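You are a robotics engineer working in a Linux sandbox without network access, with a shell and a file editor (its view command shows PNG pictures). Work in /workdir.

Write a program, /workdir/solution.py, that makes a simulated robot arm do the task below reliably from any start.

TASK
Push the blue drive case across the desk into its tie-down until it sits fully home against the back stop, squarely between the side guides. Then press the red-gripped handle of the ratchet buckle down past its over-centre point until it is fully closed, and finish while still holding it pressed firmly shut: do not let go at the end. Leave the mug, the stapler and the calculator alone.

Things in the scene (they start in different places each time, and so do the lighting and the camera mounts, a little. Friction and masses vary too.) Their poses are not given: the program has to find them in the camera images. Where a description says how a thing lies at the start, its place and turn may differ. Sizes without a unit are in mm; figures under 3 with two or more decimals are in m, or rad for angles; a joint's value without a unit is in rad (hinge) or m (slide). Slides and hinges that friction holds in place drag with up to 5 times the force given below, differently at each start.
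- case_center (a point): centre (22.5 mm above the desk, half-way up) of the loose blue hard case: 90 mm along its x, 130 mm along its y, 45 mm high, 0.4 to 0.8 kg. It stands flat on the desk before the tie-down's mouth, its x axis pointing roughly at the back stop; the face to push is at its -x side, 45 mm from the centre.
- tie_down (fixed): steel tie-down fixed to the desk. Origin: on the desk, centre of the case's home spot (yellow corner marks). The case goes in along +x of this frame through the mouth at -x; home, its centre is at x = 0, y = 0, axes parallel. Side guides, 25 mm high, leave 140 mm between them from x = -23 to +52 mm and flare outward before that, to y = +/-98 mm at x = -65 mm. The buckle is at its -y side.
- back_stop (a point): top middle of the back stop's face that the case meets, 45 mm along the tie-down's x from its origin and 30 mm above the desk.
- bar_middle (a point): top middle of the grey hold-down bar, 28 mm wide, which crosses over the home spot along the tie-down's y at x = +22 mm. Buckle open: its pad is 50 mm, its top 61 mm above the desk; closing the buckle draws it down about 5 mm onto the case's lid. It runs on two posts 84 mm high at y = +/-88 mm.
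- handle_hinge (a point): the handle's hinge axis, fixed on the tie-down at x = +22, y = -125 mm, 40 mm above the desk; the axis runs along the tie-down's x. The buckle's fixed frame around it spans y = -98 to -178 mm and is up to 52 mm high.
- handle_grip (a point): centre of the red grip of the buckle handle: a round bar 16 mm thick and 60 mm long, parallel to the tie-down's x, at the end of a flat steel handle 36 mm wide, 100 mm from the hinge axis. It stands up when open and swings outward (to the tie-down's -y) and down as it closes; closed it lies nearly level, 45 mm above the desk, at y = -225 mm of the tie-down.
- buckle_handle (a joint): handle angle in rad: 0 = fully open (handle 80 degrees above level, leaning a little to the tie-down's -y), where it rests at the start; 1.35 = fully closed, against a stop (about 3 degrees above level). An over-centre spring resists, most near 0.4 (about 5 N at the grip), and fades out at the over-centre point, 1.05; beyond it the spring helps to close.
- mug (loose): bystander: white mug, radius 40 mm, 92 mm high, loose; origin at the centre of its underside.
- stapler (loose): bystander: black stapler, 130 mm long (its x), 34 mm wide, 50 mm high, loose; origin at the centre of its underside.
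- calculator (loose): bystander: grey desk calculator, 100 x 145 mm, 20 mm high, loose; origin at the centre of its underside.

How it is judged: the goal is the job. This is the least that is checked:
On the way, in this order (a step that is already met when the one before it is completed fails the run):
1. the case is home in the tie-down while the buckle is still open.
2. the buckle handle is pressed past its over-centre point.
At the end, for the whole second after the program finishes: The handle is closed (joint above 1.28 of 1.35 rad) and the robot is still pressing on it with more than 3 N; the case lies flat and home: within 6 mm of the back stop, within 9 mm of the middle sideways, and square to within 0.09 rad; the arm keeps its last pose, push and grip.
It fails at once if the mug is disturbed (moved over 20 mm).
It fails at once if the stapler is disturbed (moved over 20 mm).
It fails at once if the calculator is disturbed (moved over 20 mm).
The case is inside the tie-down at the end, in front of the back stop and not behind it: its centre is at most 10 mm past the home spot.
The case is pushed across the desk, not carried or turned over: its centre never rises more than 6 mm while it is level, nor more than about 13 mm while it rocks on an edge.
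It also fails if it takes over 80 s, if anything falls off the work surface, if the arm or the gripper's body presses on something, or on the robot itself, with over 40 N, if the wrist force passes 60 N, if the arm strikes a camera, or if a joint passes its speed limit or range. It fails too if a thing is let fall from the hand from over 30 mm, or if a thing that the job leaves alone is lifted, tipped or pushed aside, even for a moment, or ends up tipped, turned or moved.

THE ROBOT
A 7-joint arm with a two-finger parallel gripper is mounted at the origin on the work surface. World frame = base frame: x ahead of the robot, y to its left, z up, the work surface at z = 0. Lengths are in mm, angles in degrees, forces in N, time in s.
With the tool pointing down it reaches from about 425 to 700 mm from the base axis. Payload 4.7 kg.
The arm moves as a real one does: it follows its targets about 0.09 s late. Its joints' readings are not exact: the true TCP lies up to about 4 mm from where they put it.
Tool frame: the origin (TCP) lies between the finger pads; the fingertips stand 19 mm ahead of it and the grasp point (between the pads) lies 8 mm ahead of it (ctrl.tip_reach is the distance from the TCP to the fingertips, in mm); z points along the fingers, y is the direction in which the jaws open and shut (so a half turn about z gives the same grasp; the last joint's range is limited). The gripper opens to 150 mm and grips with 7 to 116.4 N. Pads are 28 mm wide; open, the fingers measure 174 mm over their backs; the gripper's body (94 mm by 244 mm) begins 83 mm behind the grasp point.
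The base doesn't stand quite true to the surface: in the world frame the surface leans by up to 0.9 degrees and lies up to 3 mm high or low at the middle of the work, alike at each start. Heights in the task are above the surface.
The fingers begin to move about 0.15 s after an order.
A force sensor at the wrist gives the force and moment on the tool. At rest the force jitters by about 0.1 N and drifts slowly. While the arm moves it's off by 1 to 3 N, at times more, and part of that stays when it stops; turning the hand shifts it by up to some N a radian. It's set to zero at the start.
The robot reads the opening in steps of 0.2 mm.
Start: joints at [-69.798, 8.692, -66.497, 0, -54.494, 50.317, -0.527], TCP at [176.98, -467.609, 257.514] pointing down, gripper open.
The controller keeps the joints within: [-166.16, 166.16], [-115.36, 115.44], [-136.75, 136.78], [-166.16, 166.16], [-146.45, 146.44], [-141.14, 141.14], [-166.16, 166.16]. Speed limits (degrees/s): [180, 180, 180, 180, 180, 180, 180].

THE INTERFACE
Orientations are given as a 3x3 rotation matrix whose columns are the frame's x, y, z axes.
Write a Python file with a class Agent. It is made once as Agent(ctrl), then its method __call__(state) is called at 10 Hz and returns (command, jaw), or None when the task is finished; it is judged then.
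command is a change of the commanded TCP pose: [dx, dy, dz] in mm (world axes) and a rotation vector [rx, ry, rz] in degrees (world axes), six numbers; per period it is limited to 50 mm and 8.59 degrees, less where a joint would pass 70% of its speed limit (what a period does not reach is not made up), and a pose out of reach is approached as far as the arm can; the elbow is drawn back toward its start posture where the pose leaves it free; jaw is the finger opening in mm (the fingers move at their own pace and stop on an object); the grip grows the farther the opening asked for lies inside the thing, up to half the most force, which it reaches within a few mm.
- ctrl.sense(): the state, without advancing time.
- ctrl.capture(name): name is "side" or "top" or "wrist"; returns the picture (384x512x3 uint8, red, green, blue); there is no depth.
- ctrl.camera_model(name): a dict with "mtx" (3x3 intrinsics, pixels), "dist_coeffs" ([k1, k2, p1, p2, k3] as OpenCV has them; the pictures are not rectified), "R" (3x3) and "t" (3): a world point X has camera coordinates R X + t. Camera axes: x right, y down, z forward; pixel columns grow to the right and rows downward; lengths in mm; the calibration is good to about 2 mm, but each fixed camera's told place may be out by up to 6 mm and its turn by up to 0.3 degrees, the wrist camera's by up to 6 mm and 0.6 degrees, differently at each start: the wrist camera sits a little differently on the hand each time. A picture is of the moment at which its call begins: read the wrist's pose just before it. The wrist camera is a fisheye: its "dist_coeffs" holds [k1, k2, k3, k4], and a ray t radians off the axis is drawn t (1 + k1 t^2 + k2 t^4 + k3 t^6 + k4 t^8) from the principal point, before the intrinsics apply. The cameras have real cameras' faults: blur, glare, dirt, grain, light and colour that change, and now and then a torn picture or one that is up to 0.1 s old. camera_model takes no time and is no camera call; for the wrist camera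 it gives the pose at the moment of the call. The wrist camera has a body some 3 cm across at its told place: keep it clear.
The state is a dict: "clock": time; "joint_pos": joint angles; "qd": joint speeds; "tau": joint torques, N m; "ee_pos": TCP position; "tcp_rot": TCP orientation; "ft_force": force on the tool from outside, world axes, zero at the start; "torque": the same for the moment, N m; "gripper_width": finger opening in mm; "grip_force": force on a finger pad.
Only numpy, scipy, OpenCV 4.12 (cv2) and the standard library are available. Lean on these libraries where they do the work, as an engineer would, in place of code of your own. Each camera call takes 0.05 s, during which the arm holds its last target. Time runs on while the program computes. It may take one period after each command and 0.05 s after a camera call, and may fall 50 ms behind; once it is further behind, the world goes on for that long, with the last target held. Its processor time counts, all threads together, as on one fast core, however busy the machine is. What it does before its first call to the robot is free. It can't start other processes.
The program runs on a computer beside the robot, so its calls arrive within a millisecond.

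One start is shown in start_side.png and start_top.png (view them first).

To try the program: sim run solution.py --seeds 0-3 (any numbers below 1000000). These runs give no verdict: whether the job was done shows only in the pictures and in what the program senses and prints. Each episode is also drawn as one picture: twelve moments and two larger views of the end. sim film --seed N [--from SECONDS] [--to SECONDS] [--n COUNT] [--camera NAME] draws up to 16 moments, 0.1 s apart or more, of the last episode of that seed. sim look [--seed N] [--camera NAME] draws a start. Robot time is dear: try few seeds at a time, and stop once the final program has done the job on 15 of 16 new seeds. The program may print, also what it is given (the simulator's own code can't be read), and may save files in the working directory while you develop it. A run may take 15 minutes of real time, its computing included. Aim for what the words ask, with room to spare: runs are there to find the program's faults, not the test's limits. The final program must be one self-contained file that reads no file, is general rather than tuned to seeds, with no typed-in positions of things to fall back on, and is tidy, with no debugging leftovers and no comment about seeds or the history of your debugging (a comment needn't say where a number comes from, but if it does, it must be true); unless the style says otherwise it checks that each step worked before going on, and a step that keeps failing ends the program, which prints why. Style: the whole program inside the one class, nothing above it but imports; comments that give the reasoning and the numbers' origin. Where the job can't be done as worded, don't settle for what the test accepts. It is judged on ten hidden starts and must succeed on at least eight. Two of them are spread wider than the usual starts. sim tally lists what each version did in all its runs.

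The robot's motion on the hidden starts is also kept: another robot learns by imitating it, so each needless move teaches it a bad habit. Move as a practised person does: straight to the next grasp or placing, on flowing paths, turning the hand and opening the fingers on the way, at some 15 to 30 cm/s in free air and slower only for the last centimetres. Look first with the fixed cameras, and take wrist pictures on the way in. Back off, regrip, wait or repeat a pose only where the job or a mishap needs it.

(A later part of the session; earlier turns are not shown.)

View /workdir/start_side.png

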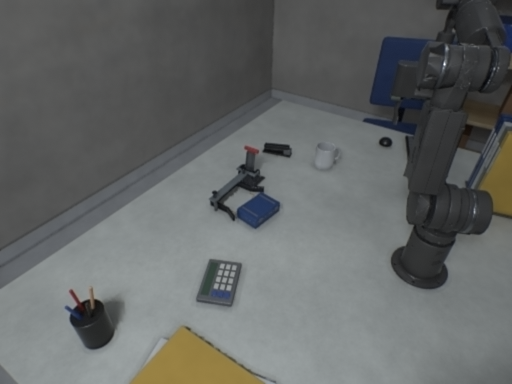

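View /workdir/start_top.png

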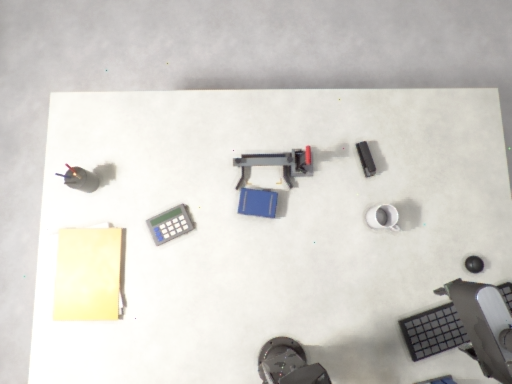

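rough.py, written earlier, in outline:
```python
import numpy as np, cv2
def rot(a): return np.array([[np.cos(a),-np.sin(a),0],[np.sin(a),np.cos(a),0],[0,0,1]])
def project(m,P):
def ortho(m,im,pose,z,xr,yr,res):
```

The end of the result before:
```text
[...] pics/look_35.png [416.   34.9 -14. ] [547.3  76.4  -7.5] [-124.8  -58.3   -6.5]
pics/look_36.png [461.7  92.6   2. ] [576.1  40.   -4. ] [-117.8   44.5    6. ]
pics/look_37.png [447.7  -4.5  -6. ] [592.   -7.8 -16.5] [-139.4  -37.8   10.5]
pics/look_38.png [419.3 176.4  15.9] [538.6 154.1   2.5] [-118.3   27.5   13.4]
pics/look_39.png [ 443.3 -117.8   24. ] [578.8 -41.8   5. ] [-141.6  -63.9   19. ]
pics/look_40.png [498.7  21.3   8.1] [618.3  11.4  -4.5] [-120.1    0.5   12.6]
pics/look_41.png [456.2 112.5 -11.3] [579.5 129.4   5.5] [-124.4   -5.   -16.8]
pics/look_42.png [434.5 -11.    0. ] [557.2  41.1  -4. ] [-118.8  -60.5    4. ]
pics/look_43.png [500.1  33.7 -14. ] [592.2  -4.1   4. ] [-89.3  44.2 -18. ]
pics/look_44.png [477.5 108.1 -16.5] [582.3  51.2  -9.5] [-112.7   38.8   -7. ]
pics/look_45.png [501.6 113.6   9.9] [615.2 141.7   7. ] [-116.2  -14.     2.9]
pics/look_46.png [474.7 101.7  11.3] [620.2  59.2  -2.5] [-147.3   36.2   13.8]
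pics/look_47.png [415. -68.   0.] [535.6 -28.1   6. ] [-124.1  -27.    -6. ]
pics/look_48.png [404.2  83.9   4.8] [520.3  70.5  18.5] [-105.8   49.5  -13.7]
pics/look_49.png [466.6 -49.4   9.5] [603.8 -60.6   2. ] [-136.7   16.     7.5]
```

```bash
cd /workdir; python3 -c "
import cv2,numpy as np
I=[cv2.resize(cv2.imread(f'pics/look_{i}.png')[120:280,170:370],None,fx=2.2,fy=2.2,interpolation=2) for i in (14,16,17,24,26,27,29,31,32,35,39,42,43,44,46,48)]
cv2.imwrite('m2.png',np.vstack([np.hstack(I[4*k:4+4*k]) for k in range(4)]))
"
```

View /workdir/m2.png

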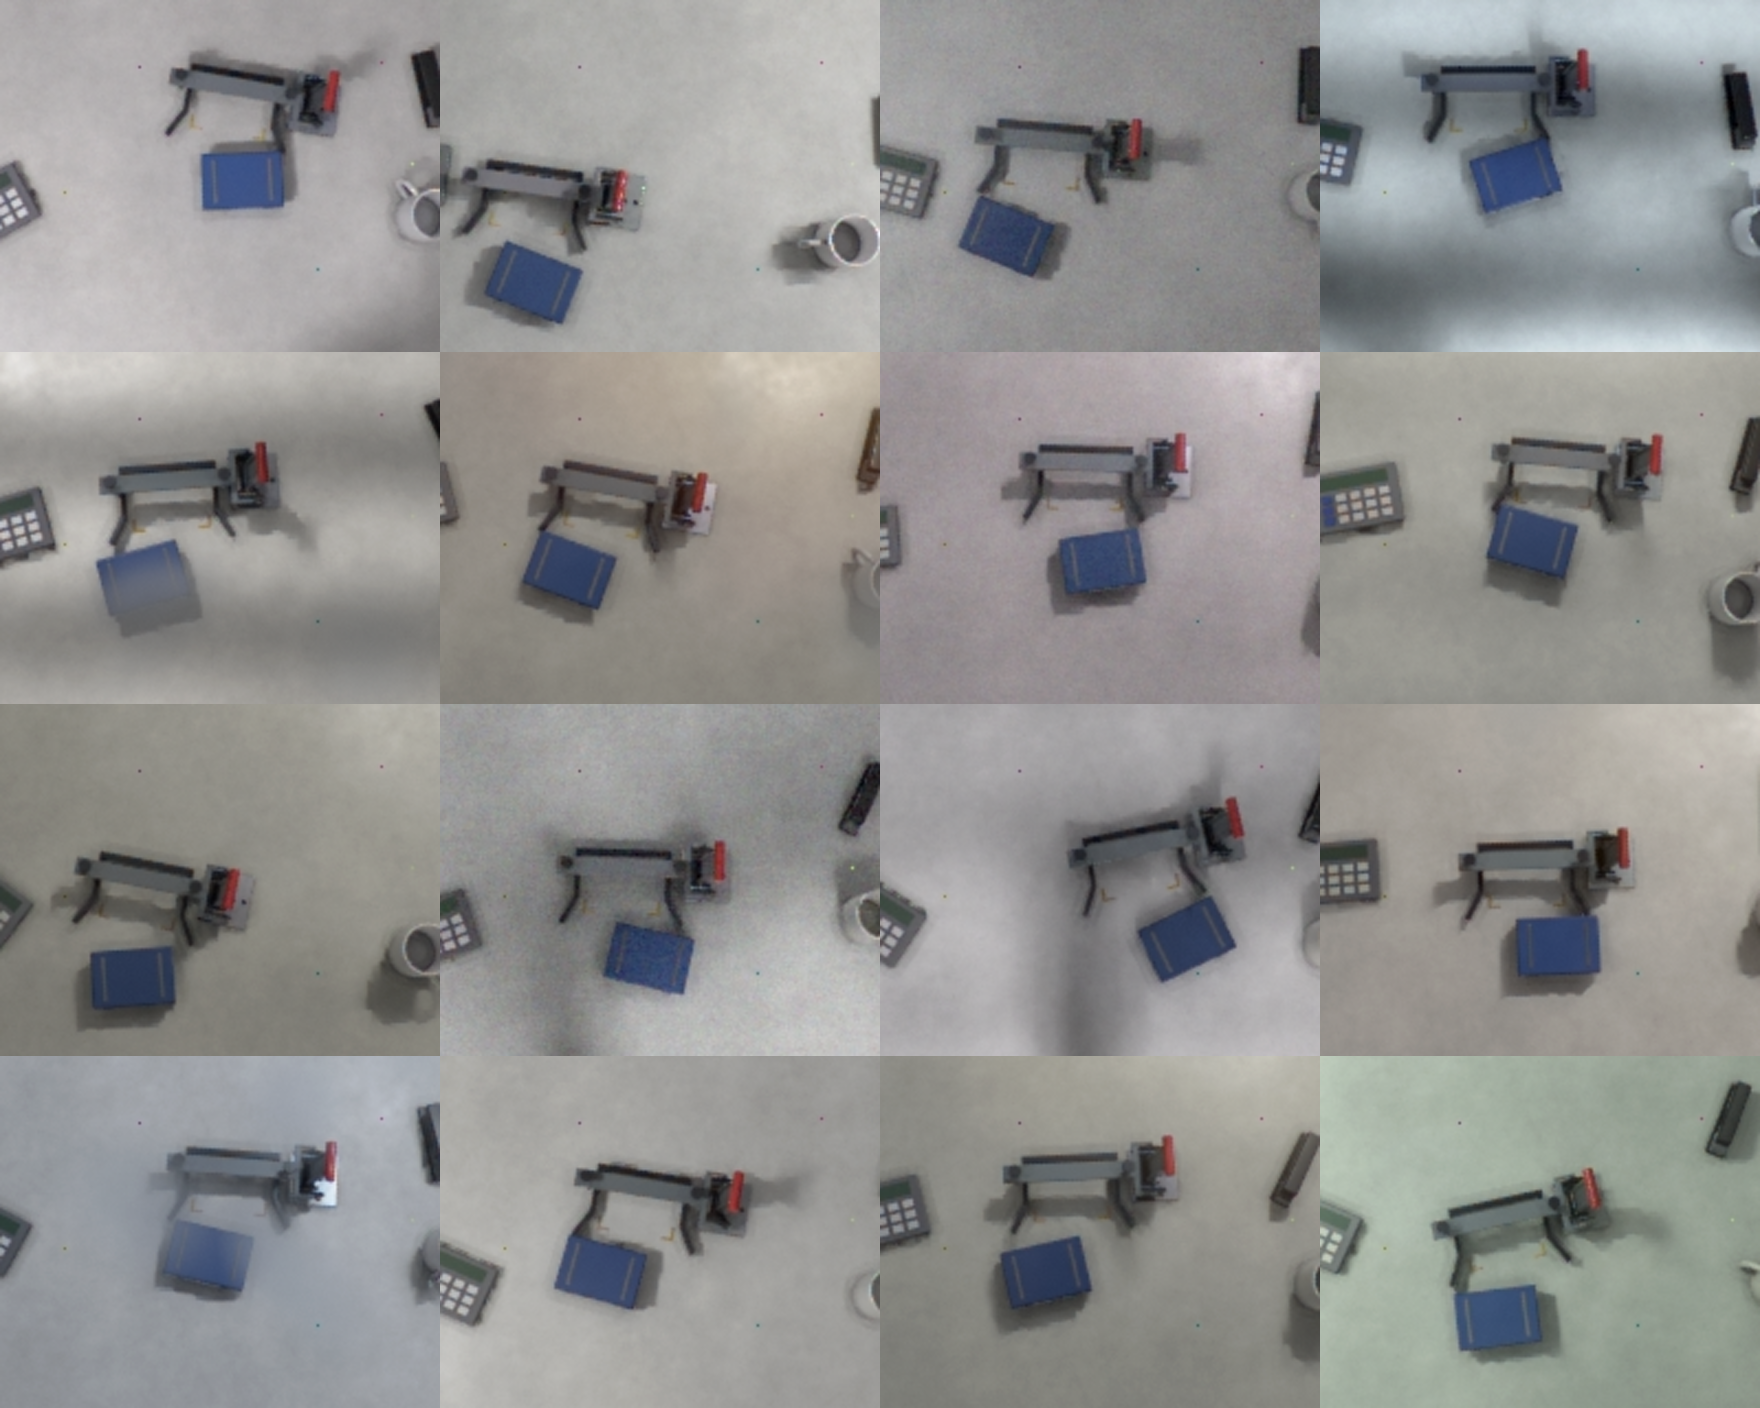

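```bash
cd /workdir; { sed '/^if __name__/,$d' rough.py; cat <<'E'
import pickle,time
from scipy.spatial.transform import Rotation as Ro
D=np.diag([-1.,1,-1])
class Agent:
    def __init__(s,c): s.c=c; s.g=s.run(); s.log=[]; s.pics=[]; s.jaw=150
    def __call__(s,st):
        s.st=st
        r=next(s.g,None)
        s.log.append((st,s.p.copy(),s.R.copy()))
        if r is None: pickle.dump((s.log,s.pics,s.case,s.tie),open('/workdir/data/e1.pkl','wb'))
        return r
    def snap(s,n='wrist'):
        st=s.c.sense(); s.pics.append((n,st,s.c.camera_model(n),s.c.capture(n)))
    def step(s,p,R):
        d=np.r_[p-s.p,Ro.from_matrix(R@s.R.T).as_rotvec(degrees=True)]; s.p=p; s.R=R
        return d,s.jaw
    def move(s,p,R,T,snap=0,fmax=15):
        p0,R0=s.p,s.R; w=Ro.from_matrix(R@R0.T).as_rotvec(); n=int(T*10)
        for i in range(1,n+1):
            u=i/n; u=u*u*(3-2*u) if fmax==15 else u
            if snap and i%snap==0: s.snap()
            if np.linalg.norm(s.st['ft_force'])>fmax: print('force',s.st['ft_force'],s.st['ee_pos']); return
            yield s.step(p0+(p-p0)*u,Ro.from_rotvec(w*u).as_matrix()@R0)
    def wait(s,n):
        for i in range(n): yield s.step(s.p,s.R)
    def run(s):
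        s.p=s.st['ee_pos'].copy(); s.R=s.st['tcp_rot'].copy()
        s.snap('top'); s.snap('side')
        s.case,s.tie=c,t=rough(s.pics[0][2],s.pics[0][3]); print(c,t)
        Rc,Rt=rot(c[2]),rot(t[2]); C=np.array([*c[:2],0]); T=np.array([*t[:2],0])
        s.jaw=60
        yield from s.move(C+Rc@[-75,0,200],Rc@D,2.5); yield from s.wait(4); s.snap()
        yield from s.move(C+Rc@[-75,0,100],Rc@D,.8); yield from s.wait(3); s.snap()
        yield from s.move(C+Rc@[-75,0,36],Rc@D,.8); yield from s.wait(3); s.snap(); s.snap('side'); s.snap('top')
        yield from s.move(C+Rc@[-59,0,36],Rc@D,.5,3,12)
        yield from s.move(T+Rt@[-59-90,0,36],Rt@D,1.5,3,12)
        yield from s.move(T+Rt@[-59-15,0,36],Rt@D,1.5,3,12)
        yield from s.move(T+Rt@[-59+15,0,36],Rt@D,2.5,6,10)
        yield from s.wait(3); s.snap(); s.snap('side'); s.snap('top')
        yield from s.move(s.p+Rt@[-15,0,0],s.R,.4)
        s.jaw=0
        yield from s.move(T+Rt@[-80,0,130],s.R,.8); yield from s.wait(2); s.snap()
        Rk=Rt@Ro.from_euler('x',-40,degrees=True).as_matrix()@D
        yield from s.move(T+Rt@[22,-100,190],Rk,1.5); yield from s.wait(3); s.snap(); s.snap('side'); s.snap('top')
E
} > explore.py; sim run explore.py --seeds 1-1
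```

```text
seed 1: ran (15.85 s)
  peaks (forces smoothed over 0.04 s; joint_speed as a share of its limit): {'wrist_N': 15.63, 'joint_speed': 0.27}
  printed:
    [4.41353882e+02 1.21692238e+01 1.24355000e-01] [5.74579665e+02 4.65282917e+01 1.04719755e-01]
    force [-7.19076099 -1.17865557 10.34358091] [507.97816636  33.77959659  45.05829225]
seed 1 drawn, picture: /workdir/pics/film_9_1.png
1 run
```

```bash
cd /workdir; cat > v2.py <<'E'
import pickle,cv2,numpy as np
from scipy.spatial.transform import Rotation as Ro
np.set_printoptions(precision=1,suppress=True,linewidth=200)
log,pics,c,t=pickle.load(open('data/e1.pkl','rb'))
for st,p,R in log[::2]: print(round(st['clock'],2),p,st['ee_pos']-p,Ro.from_matrix(st['tcp_rot']@R.T).as_rotvec(degrees=True),st['ft_force'],round(st['gripper_width'],1),st['joint_pos'].round())
W=[p[3][...,::-1] for p in pics if p[0]=='wrist']; print(len(W))
W=[W[i] for i in (0,1,2,5,8,11,-3,-2,-1)]
cv2.imwrite('m1.png',np.vstack([np.hstack(W[3*k:3*k+3]) for k in range(3)]))
E
python3 v2.py
```

View /workdir/m1.png

View /workdir/pics/film_9_1.png

```text
0.0 [ 180.1 -460.   248.2] [-0.9 -2.2  0.2] [ 0.   0.  -0.4] [0. 0. 0.] 149.9 [-70.   9. -67.   0. -55.  50.  -1.]
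0.3 [ 186.7 -443.7  246.5] [ -7.2 -17.9   4.5] [-0.3 -0.1 -2.7] [ 0.2 -0.6  2.3] 145.2 [-69.   9. -67.   0. -55.  50.  -1.]
0.5 [ 198.8 -413.8  243.4] [-17.2 -33.9  10.4] [-1.  -0.1 -5.3] [-1.4 -0.8  3.5] 104.5 [-68.   6. -70.  -0. -55.  49.  -2.]
0.7 [ 215.1 -373.2  239.2] [-17.5 -42.   12.5] [-1.  -0.3 -6.5] [ 0.4 -1.2  1.9] 64.0 [-65.   2. -74.   0. -57.  47.  -4.]
0.9 [ 234.7 -324.7  234.1] [-20.7 -49.4  13.6] [-0.9 -0.4 -7.7] [ 0.3 -0.3  3.1] 60.0 [-61.  -2. -78.   0. -58.  45.  -7.]
1.1 [ 256.3 -271.3  228.6] [-22.6 -54.1  14.4] [-0.9 -0.6 -8.5] [-0.7 -0.4  2.8] 60.0 [-55.  -7. -83.   0. -60.  43.  -9.]
1.3 [ 278.7 -215.7  222.8] [-23.2 -56.3  14.8] [-0.8 -0.7 -8.8] [0.3 0.1 4.5] 60.0 [-48. -12. -88.   0. -61.  42. -10.]
1.5 [ 300.9 -160.8  217.1] [-22.8 -55.7  14.8] [-0.7 -0.8 -8.6] [0.7 0.5 2.9] 60.0 [-39. -15. -91.   0. -63.  41. -10.]
1.7 [ 321.6 -109.5  211.7] [-21.5 -52.2  14.5] [-0.5 -0.9 -8. ] [-0.1  0.2  2.7] 60.0 [-29. -17. -93.   0. -63.  40. -10.]
1.9 [339.7 -64.6 207. ] [-19.6 -44.7  13.7] [-0.3 -0.9 -6.9] [1.6 1.2 3.6] 60.0 [-20. -18. -94.   0. -63.  39.  -9.]
2.1 [354.1 -29.  203.3] [-18.7 -33.6  14.2] [-0.1 -0.8 -5.1] [0.7 1.  3. ] 60.0 [-11. -17. -95.   0. -63.  39.  -8.]
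2.3 [363.5  -5.6 200.9] [-17.3 -22.   10. ] [ 0.1 -0.5 -3.2] [1.5 1.5 3.2] 60.0 [ -5. -16. -95.   0. -62.  39.  -8.]
2.5 [366.9   2.9 200. ] [-12.7  -8.9   7.1] [ 0.1 -0.3 -1.1] [0.7 2.5 2.7] 60.0 [ -2. -15. -94.   0. -61.  39.  -8.]
2.7 [366.9   2.9 200. ] [-4.9 -4.2  8.1] [-0.1 -0.9 -0.2] [0.8 1.5 3.1] 60.0 [ -1. -14. -94.  -0. -61.  39.  -8.]
2.9 [366.9   2.9 200. ] [-3.2 -4.5  8.7] [-0.1 -1.  -0.2] [0.4 1.5 2.9] 60.0 [ -1. -14. -93.  -0. -61.  39.  -8.]
3.15 [366.9   2.9 184.4] [-2.4 -4.5 24.6] [-0.1 -1.1 -0.2] [0.5 1.5 2.9] 60.0 [ -1. -14. -93.  -0. -61.  39.  -8.]
3.35 [366.9   2.9 150. ] [ 2.6 -5.1 43.5] [-0.1 -1.9 -0.3] [0.1 0.7 3.8] 60.0 [ -1. -14. -96.  -0. -60.  36.  -8.]
3.55 [366.9   2.9 115.6] [-0.3 -5.2 42.6] [-0.1 -1.4 -0.3] [0.6 1.7 2.3] 60.0 [  -1.  -13. -100.   -0.  -58.   34.   -8.]
3.75 [366.9   2.9 100. ] [-0.5 -5.2 25.3] [-0.1 -1.3 -0.3] [1.6 1.5 2.2] 60.0 [  -1.  -13. -104.   -0.  -57.   31.   -8.]
3.95 [366.9   2.9 100. ] [-1.6 -5.3 10.5] [-0.1 -1.2 -0.3] [0.4 1.2 2. ] 60.0 [  -1.  -12. -106.   -0.  -56.   29.   -8.]
4.15 [366.9   2.9  97.2] [-1.7 -5.3 12.3] [-0.1 -1.2 -0.3] [0.8 1.4 3.1] 60.0 [  -1.  -12. -106.   -0.  -56.   29.   -8.]
4.4 [366.9   2.9  79.8] [-1.5 -5.8 25.1] [-0.2 -1.3 -0.3] [0.8 1.6 4.4] 60.0 [  -1.  -12. -106.   -0.  -56.   29.   -8.]
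4.6 [366.9   2.9  56.2] [-2.2 -5.8 29.8] [-0.2 -1.2 -0.3] [1.2 1.  3.9] 60.0 [  -1.  -11. -108.   -0.  -55.   27.   -8.]
4.8 [366.9   2.9  38.8] [-2.6 -5.7 24.1] [-0.2 -1.1 -0.3] [0.7 1.3 3.1] 60.0 [  -1.  -10. -111.   -0.  -53.   25.   -8.]
5.0 [366.9   2.9  36. ] [-2.8 -5.7 11.2] [-0.2 -1.1 -0.3] [0.1 0.9 2.5] 60.0 [  -1.   -9. -112.   -0.  -52.   24.   -8.]
5.2 [366.9   2.9  36. ] [-2.  -5.7  9.2] [-0.2 -1.2 -0.3] [0.8 1.5 3.3] 60.0 [  -1.   -9. -112.   -0.  -52.   24.   -8.]
5.55 [373.3   3.7  36. ] [-7.8 -6.5  8.6] [-0.2 -1.2 -0.3] [1.5 1.4 3.9] 60.0 [  -1.   -9. -112.   -0.  -52.   24.   -8.]
5.8 [379.6   4.5  36. ] [-10.3  -7.4   6.5] [-0.1 -0.9 -0.5] [0.6 1.2 3. ] 60.0 [  -1.   -8. -112.   -0.  -51.   24.   -8.]
6.0 [385.7   6.6  36. ] [-8.3 -8.5  8.2] [-0.1 -1.1 -0.3] [-0.   0.9  3.3] 60.0 [  -1.   -7. -111.   -0.  -51.   24.   -8.]
6.2 [391.5  10.1  36. ] [-7.6 -9.   8.8] [-0.1 -1.1 -0.2] [0.2 1.6 3.1] 60.0 [  -0.   -6. -110.   -0.  -51.   24.   -7.]
6.45 [397.3  13.6  36. ] [-8.5 -8.7  8.8] [-0.1 -1.  -0. ] [-1.1  0.6  4. ] 60.0 [   0.   -5. -109.   -0.  -50.   25.   -6.]
6.7 [403.1  17.   36. ] [-7.7 -8.7  8.8] [-0.1 -1.1 -0.4] [-1.6 -0.1  4.4] 60.0 [   1.   -4. -108.   -0.  -50.   25.   -5.]
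6.9 [409.   20.5  36. ] [-7.5 -9.7  8.9] [-0.1 -1.1 -0.4] [-0.4  0.6  2.6] 60.0 [   1.   -3. -107.   -0.  -49.   25.   -5.]
7.15 [414.8  24.   36. ] [-7.6 -9.8  9. ] [-0.1 -1.1 -0.4] [-1.2  1.   3.8] 60.0 [   2.   -2. -106.   -0.  -49.   25.   -4.]
7.4 [420.6  27.5  36. ] [-7.2 -9.5  9.1] [-0.1 -1.1 -0.4] [-1.2  0.1  4.1] 60.0 [   2.   -1. -105.   -0.  -49.   26.   -4.]
7.6 [426.4  31.   36. ] [-7.3 -8.8  9. ] [-0.1 -1.2 -0.3] [-0.6  0.4  3.4] 60.0 [   3.   -0. -104.   -0.  -49.   26.   -3.]
7.85 [436.3  32.   36. ] [-11.5  -6.    9. ] [-0.1 -1.1 -0.3] [-1.9  1.1  4.2] 60.0 [   3.    1. -103.   -0.  -48.   26.   -3.]
8.1 [446.3  33.   36. ] [-11.1  -5.7   9. ] [-0.1 -1.1 -0.3] [-2.5  1.1  5.3] 60.0 [   3.    3. -102.   -0.  -48.   27.   -3.]
8.3 [456.2  34.1  36. ] [-10.9  -5.8   9. ] [-0.1 -1.2 -0.3] [-1.2  1.4  3.9] 60.0 [   3.    4. -100.   -0.  -47.   27.   -2.]
8.55 [466.2  35.1  36. ] [-11.4  -6.4   9. ] [-0.1 -1.1 -0.3] [-1.3  1.4  3.8] 60.0 [  3.   6. -99.  -0. -47.  28.  -2.]
8.8 [476.1  36.2  36. ] [-11.   -6.4   9. ] [-0.1 -1.1 -0.3] [-2.2  1.   4.9] 60.0 [  3.   7. -97.  -0. -46.  28.  -2.]
9.0 [486.1  37.2  36. ] [-10.9  -6.3   9. ] [-0.1 -1.2 -0.3] [-0.9  1.   3.5] 60.0 [  3.   9. -96.  -0. -46.  29.  -2.]
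9.25 [496.   38.3  36. ] [-11.4  -6.4   9. ] [-0.1 -1.1 -0.3] [-0.7  1.3  3.9] 60.0 [  3.  10. -94.  -0. -46.  29.  -2.]
9.5 [502.2  38.9  36. ] [-7.3 -6.   9. ] [-0.1 -1.1 -0.3] [-2.2  0.8  4.8] 60.0 [  3.  12. -92.  -0. -45.  30.  -2.]
9.7 [504.6  39.2  36. ] [-4.3 -5.7  8.9] [-0.1 -1.1 -0.3] [-1.   1.   4.1] 60.0 [  3.  12. -91.  -0. -45.  30.  -2.]
9.9 [507.   39.4  36. ] [-4.8 -5.6  9. ] [-0.1 -1.1 -0.3] [-1.4  1.   3.9] 60.0 [  3.  13. -91.  -0. -45.  30.  -2.]
10.15 [509.3  39.7  36. ] [-4.5 -5.6  9. ] [-0.1 -1.1 -0.3] [-1.5  1.1  4.3] 60.0 [  4.  13. -90.  -0. -45.  30.  -2.]
10.35 [511.7  39.9  36. ] [-4.6 -5.6  9. ] [-0.1 -1.1 -0.2] [-1.2  0.3  4.4] 60.0 [  4.  14. -90.  -0. -45.  30.  -2.]
10.55 [514.1  40.2  36. ] [-6.2 -6.4  9. ] [-0.2 -0.9  0.4] [-4.9 -0.2  7.6] 60.0 [  4.  14. -90.  -0. -45.  31.  -3.]
10.8 [514.1  40.2  36. ] [-6.1 -6.4  9. ] [-0.2 -0.6  0.4] [-8.7 -1.  11.7] 60.0 [  4.  14. -89.  -0. -45.  31.  -3.]
11.0 [511.8  39.9  36. ] [-3.8 -6.1  9. ] [-0.2 -0.6  0.4] [-9.  -1.1 11.8] 60.0 [  4.  14. -89.  -0. -45.  31.  -3.]
11.35 [501.5  38.9  36. ] [ 6.4 -5.1  9.1] [-0.2 -0.7  0.4] [-4.1 -0.1  2. ] 60.0 [  4.  14. -89.  -0. -45.  31.  -3.]
11.55 [499.   38.6  40. ] [ 5.6 -4.8  6.6] [-0.2 -1.6  0.1] [1.  1.1 3.9] 60.0 [  4.  13. -91.  -0. -45.  30.  -3.]
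11.75 [497.9  38.5  65.7] [  1.4  -5.  -15. ] [-0.2 -1.5 -0.1] [1.5 1.2 2.7] 55.3 [  4.  12. -91.  -0. -46.  30.  -2.]
11.95 [496.3  38.3 100.3] [ -4.4  -5.3 -24.3] [-0.2 -0.7 -0.2] [1.4 1.1 2.7] 14.4 [  4.  10. -90.  -0. -47.  32.  -2.]
12.15 [495.2  38.2 126. ] [ -1.5  -5.1 -13.5] [-0.2 -1.1 -0.2] [0.9 1.5 3.1] 0.4 [  4.   8. -87.  -0. -49.  35.  -2.]
12.35 [495.   38.2 130. ] [-1.7 -5.1  6. ] [-0.2 -1.2 -0.2] [1.3 1.1 4. ] 0.4 [  4.   7. -84.  -0. -50.  37.  -2.]
12.55 [496.4  37.  130.8] [-4.2 -4.5  8. ] [ 0.3 -1.  -0.3] [0.4 1.3 3.2] 0.4 [  3.   7. -84.  -0. -50.  37.  -2.]
12.8 [506.7  28.9 136.2] [-11.8   0.9   6.1] [ 3.2 -0.9 -0.5] [-0.3  0.6  3.4] 0.4 [  4.   7. -83.  -1. -50.  38.  -2.]
13.0 [524.   15.1 145.6] [-19.9   5.7   2.2] [ 5.5 -0.5 -0.4] [-0.1  0.4  3.5] 0.4 [  6.   9. -81.  -5. -50.  39.   1.]
13.2 [545.4  -1.8 157. ] [-23.3   8.7   0.3] [ 6.8 -0.4 -0.2] [0.3 1.8 3.7] 0.4 [ 10.  11. -78. -11. -50.  40.   4.]
13.4 [567.5 -19.4 168.9] [-23.9   9.4  -0.3] [ 7.1 -0.4 -0.1] [0.4 1.3 2.7] 0.4 [ 13.  15. -75. -19. -49.  42.   7.]
13.6 [587.3 -35.  179.5] [-18.4   9.    0.5] [ 6.5 -0.9  0.3] [0.4 1.2 2.7] 0.4 [ 16.  19. -72. -26. -49.  44.  10.]
13.8 [601.5 -46.3 187.1] [-13.5   7.4   2.6] [ 4.8 -1.   0.7] [1.2 1.  2.2] 0.4 [ 19.  22. -69. -33. -49.  46.  12.]
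14.0 [606.9 -50.6 190. ] [-5.2  6.1  6.3] [ 2.  -1.2  1.2] [0.7 3.9 2.1] 0.4 [ 21.  25. -68. -37. -48.  47.  13.]
14.2 [606.9 -50.6 190. ] [-1.7 -1.6  9. ] [ 0.1 -1.2  0.8] [1.1 1.8 2.6] 0.4 [ 21.  26. -67. -39. -48.  48.  13.]
14.4 [606.9 -50.6 190. ] [-1.8 -2.5  9.2] [-0.1 -1.1  0.8] [0.5 2.4 2.5] 0.4 [ 21.  26. -67. -39. -48.  48.  13.]
19
```

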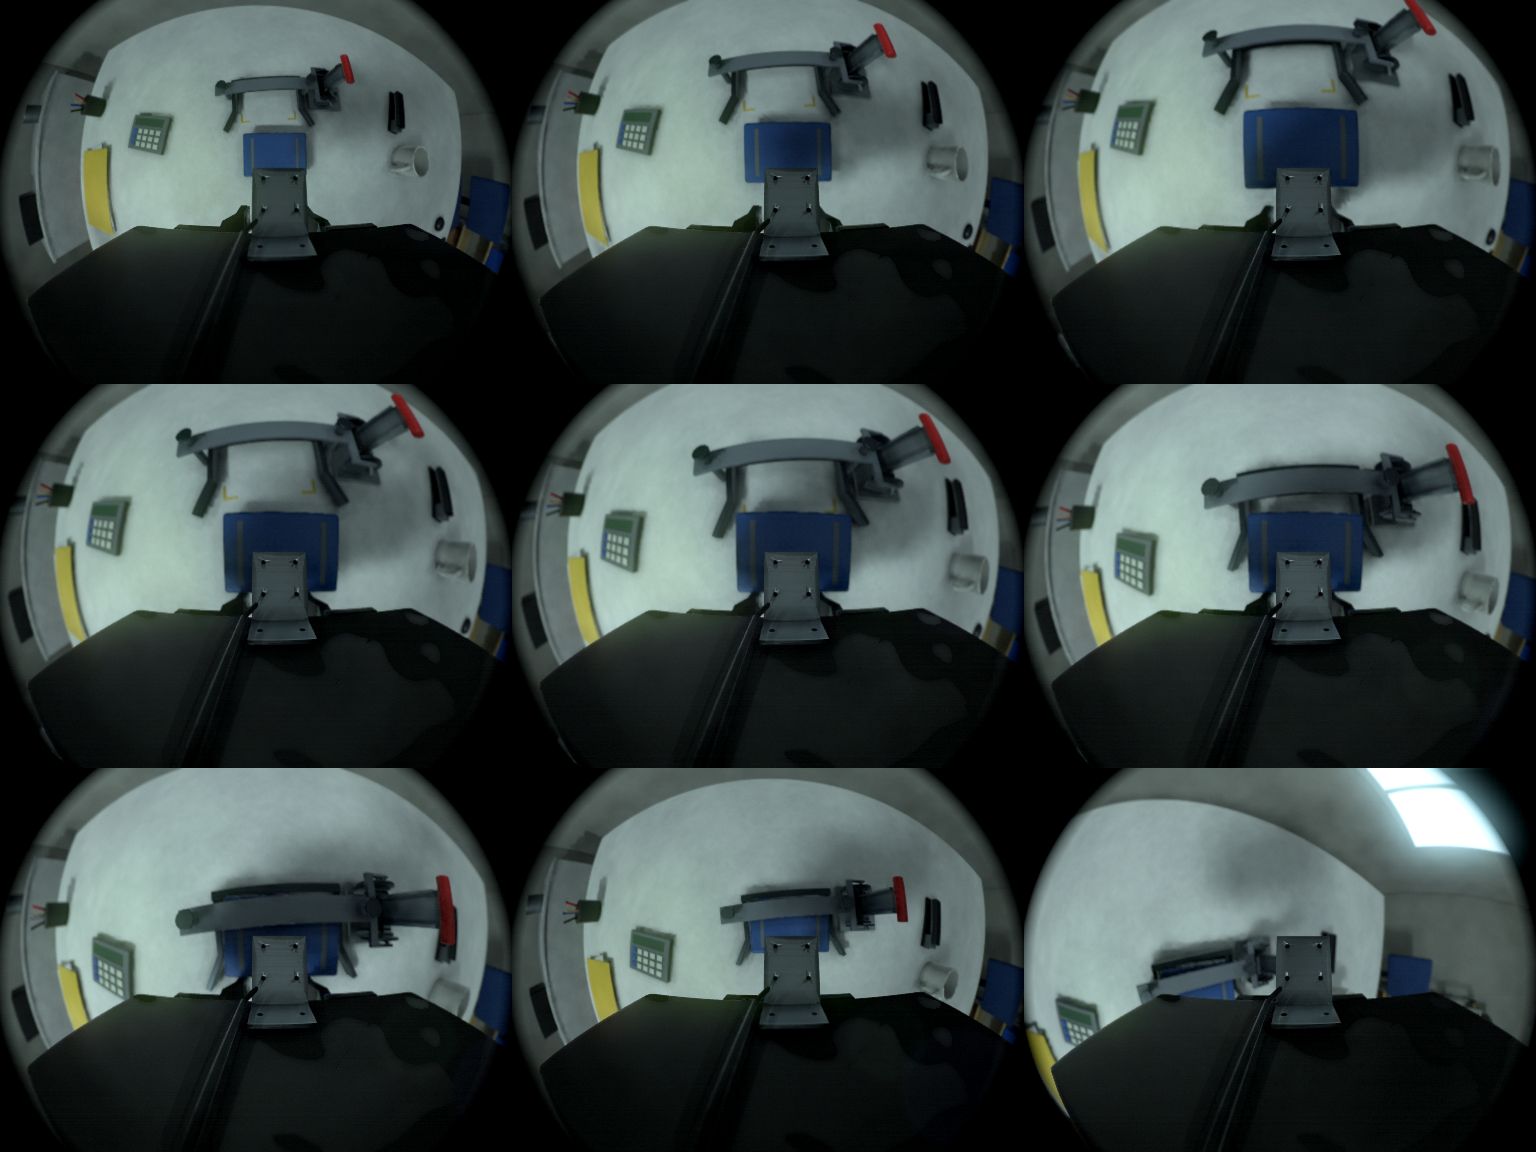

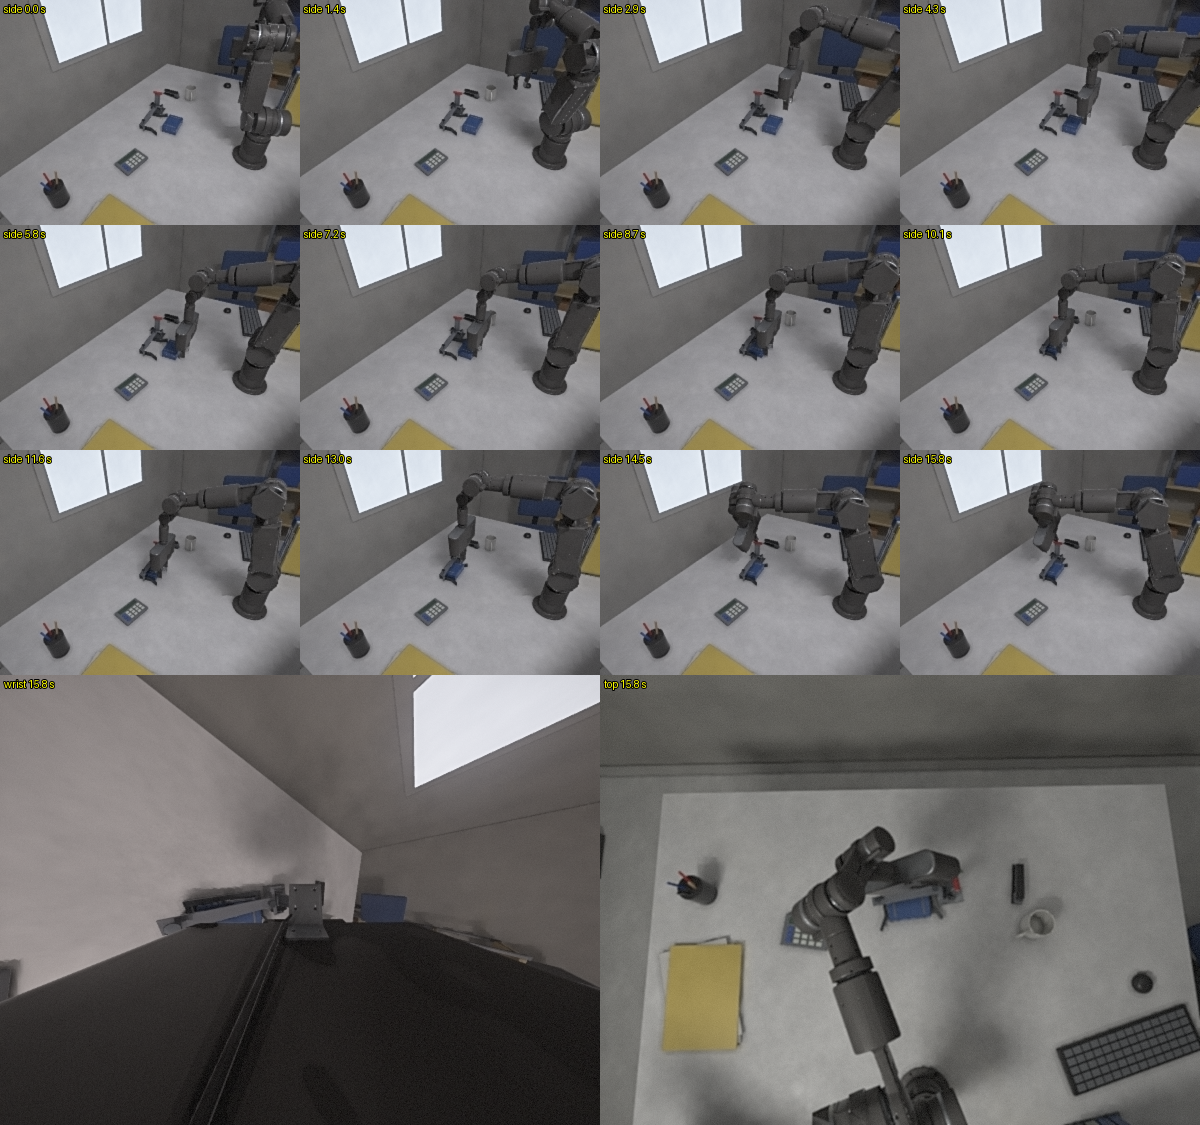

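```bash
cd /workdir; cat > v3.py <<'E'
import pickle,cv2,numpy as np,glob
from rough import *
log,pics,c,t=pickle.load(open('data/e1.pkl','rb'))
def g(im,k=.55): return (255*(im[...,::-1]/255.)**k).astype(np.uint8)
S=[p for p in pics if p[0]=='side']
out=[]
for p in S:
    uv=project(p[2],p[1]['ee_pos']).astype(int); uv[1]=max(uv[1],60)
    out.append(cv2.resize(g(p[3][uv[1]-60:uv[1]+30,uv[0]-40:uv[0]+40]),None,fx=5.5,fy=5.5,interpolation=2))
a=np.hstack(out)
W=[pickle.load(open(f,'rb'))['wrist'][1][0] for f in sorted(glob.glob('data/p_*'))]
W=[cv2.resize(g(w[150:270,160:380]),None,fx=2,fy=2,interpolation=2) for w in W]
cv2.imwrite('m1.png',np.vstack([a,np.hstack(W[:4]),np.hstack(W[4:])]))
W=[p for p in pics if p[0]=='wrist']
out=[]
for i,z in ((2,25),(2,61),(8,25),(-3,61)):
    o=g(ortho(W[i][2],W[i][3],t,z,(-120,100),(-220,130),.4))
    for x in range(-100,100,20): cv2.line(o,(0,int((100-x)/.4)),(12,int((100-x)/.4)),(0,255,255)); cv2.putText(o,str(x),(14,int((100-x)/.4)+4),0,.4,(0,255,255))
    for y in range(-200,130,20): cv2.line(o,(int((130-y)/.4),0),(int((130-y)/.4),12),(0,255,255)); cv2.putText(o,str(y),(int((130-y)/.4)-10,24),0,.4,(0,255,255))
    out.append(o)
cv2.imwrite('m2.png',np.vstack([np.hstack(out[:2]),np.hstack(out[2:])]))
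E
python3 v3.py; sim film --seed 1 --from 0.8 --to 2.3 --n 4 --camera side
```

View /workdir/m1.png

View /workdir/m2.png

```text
picture: /workdir/pics/part_0_1.png
```

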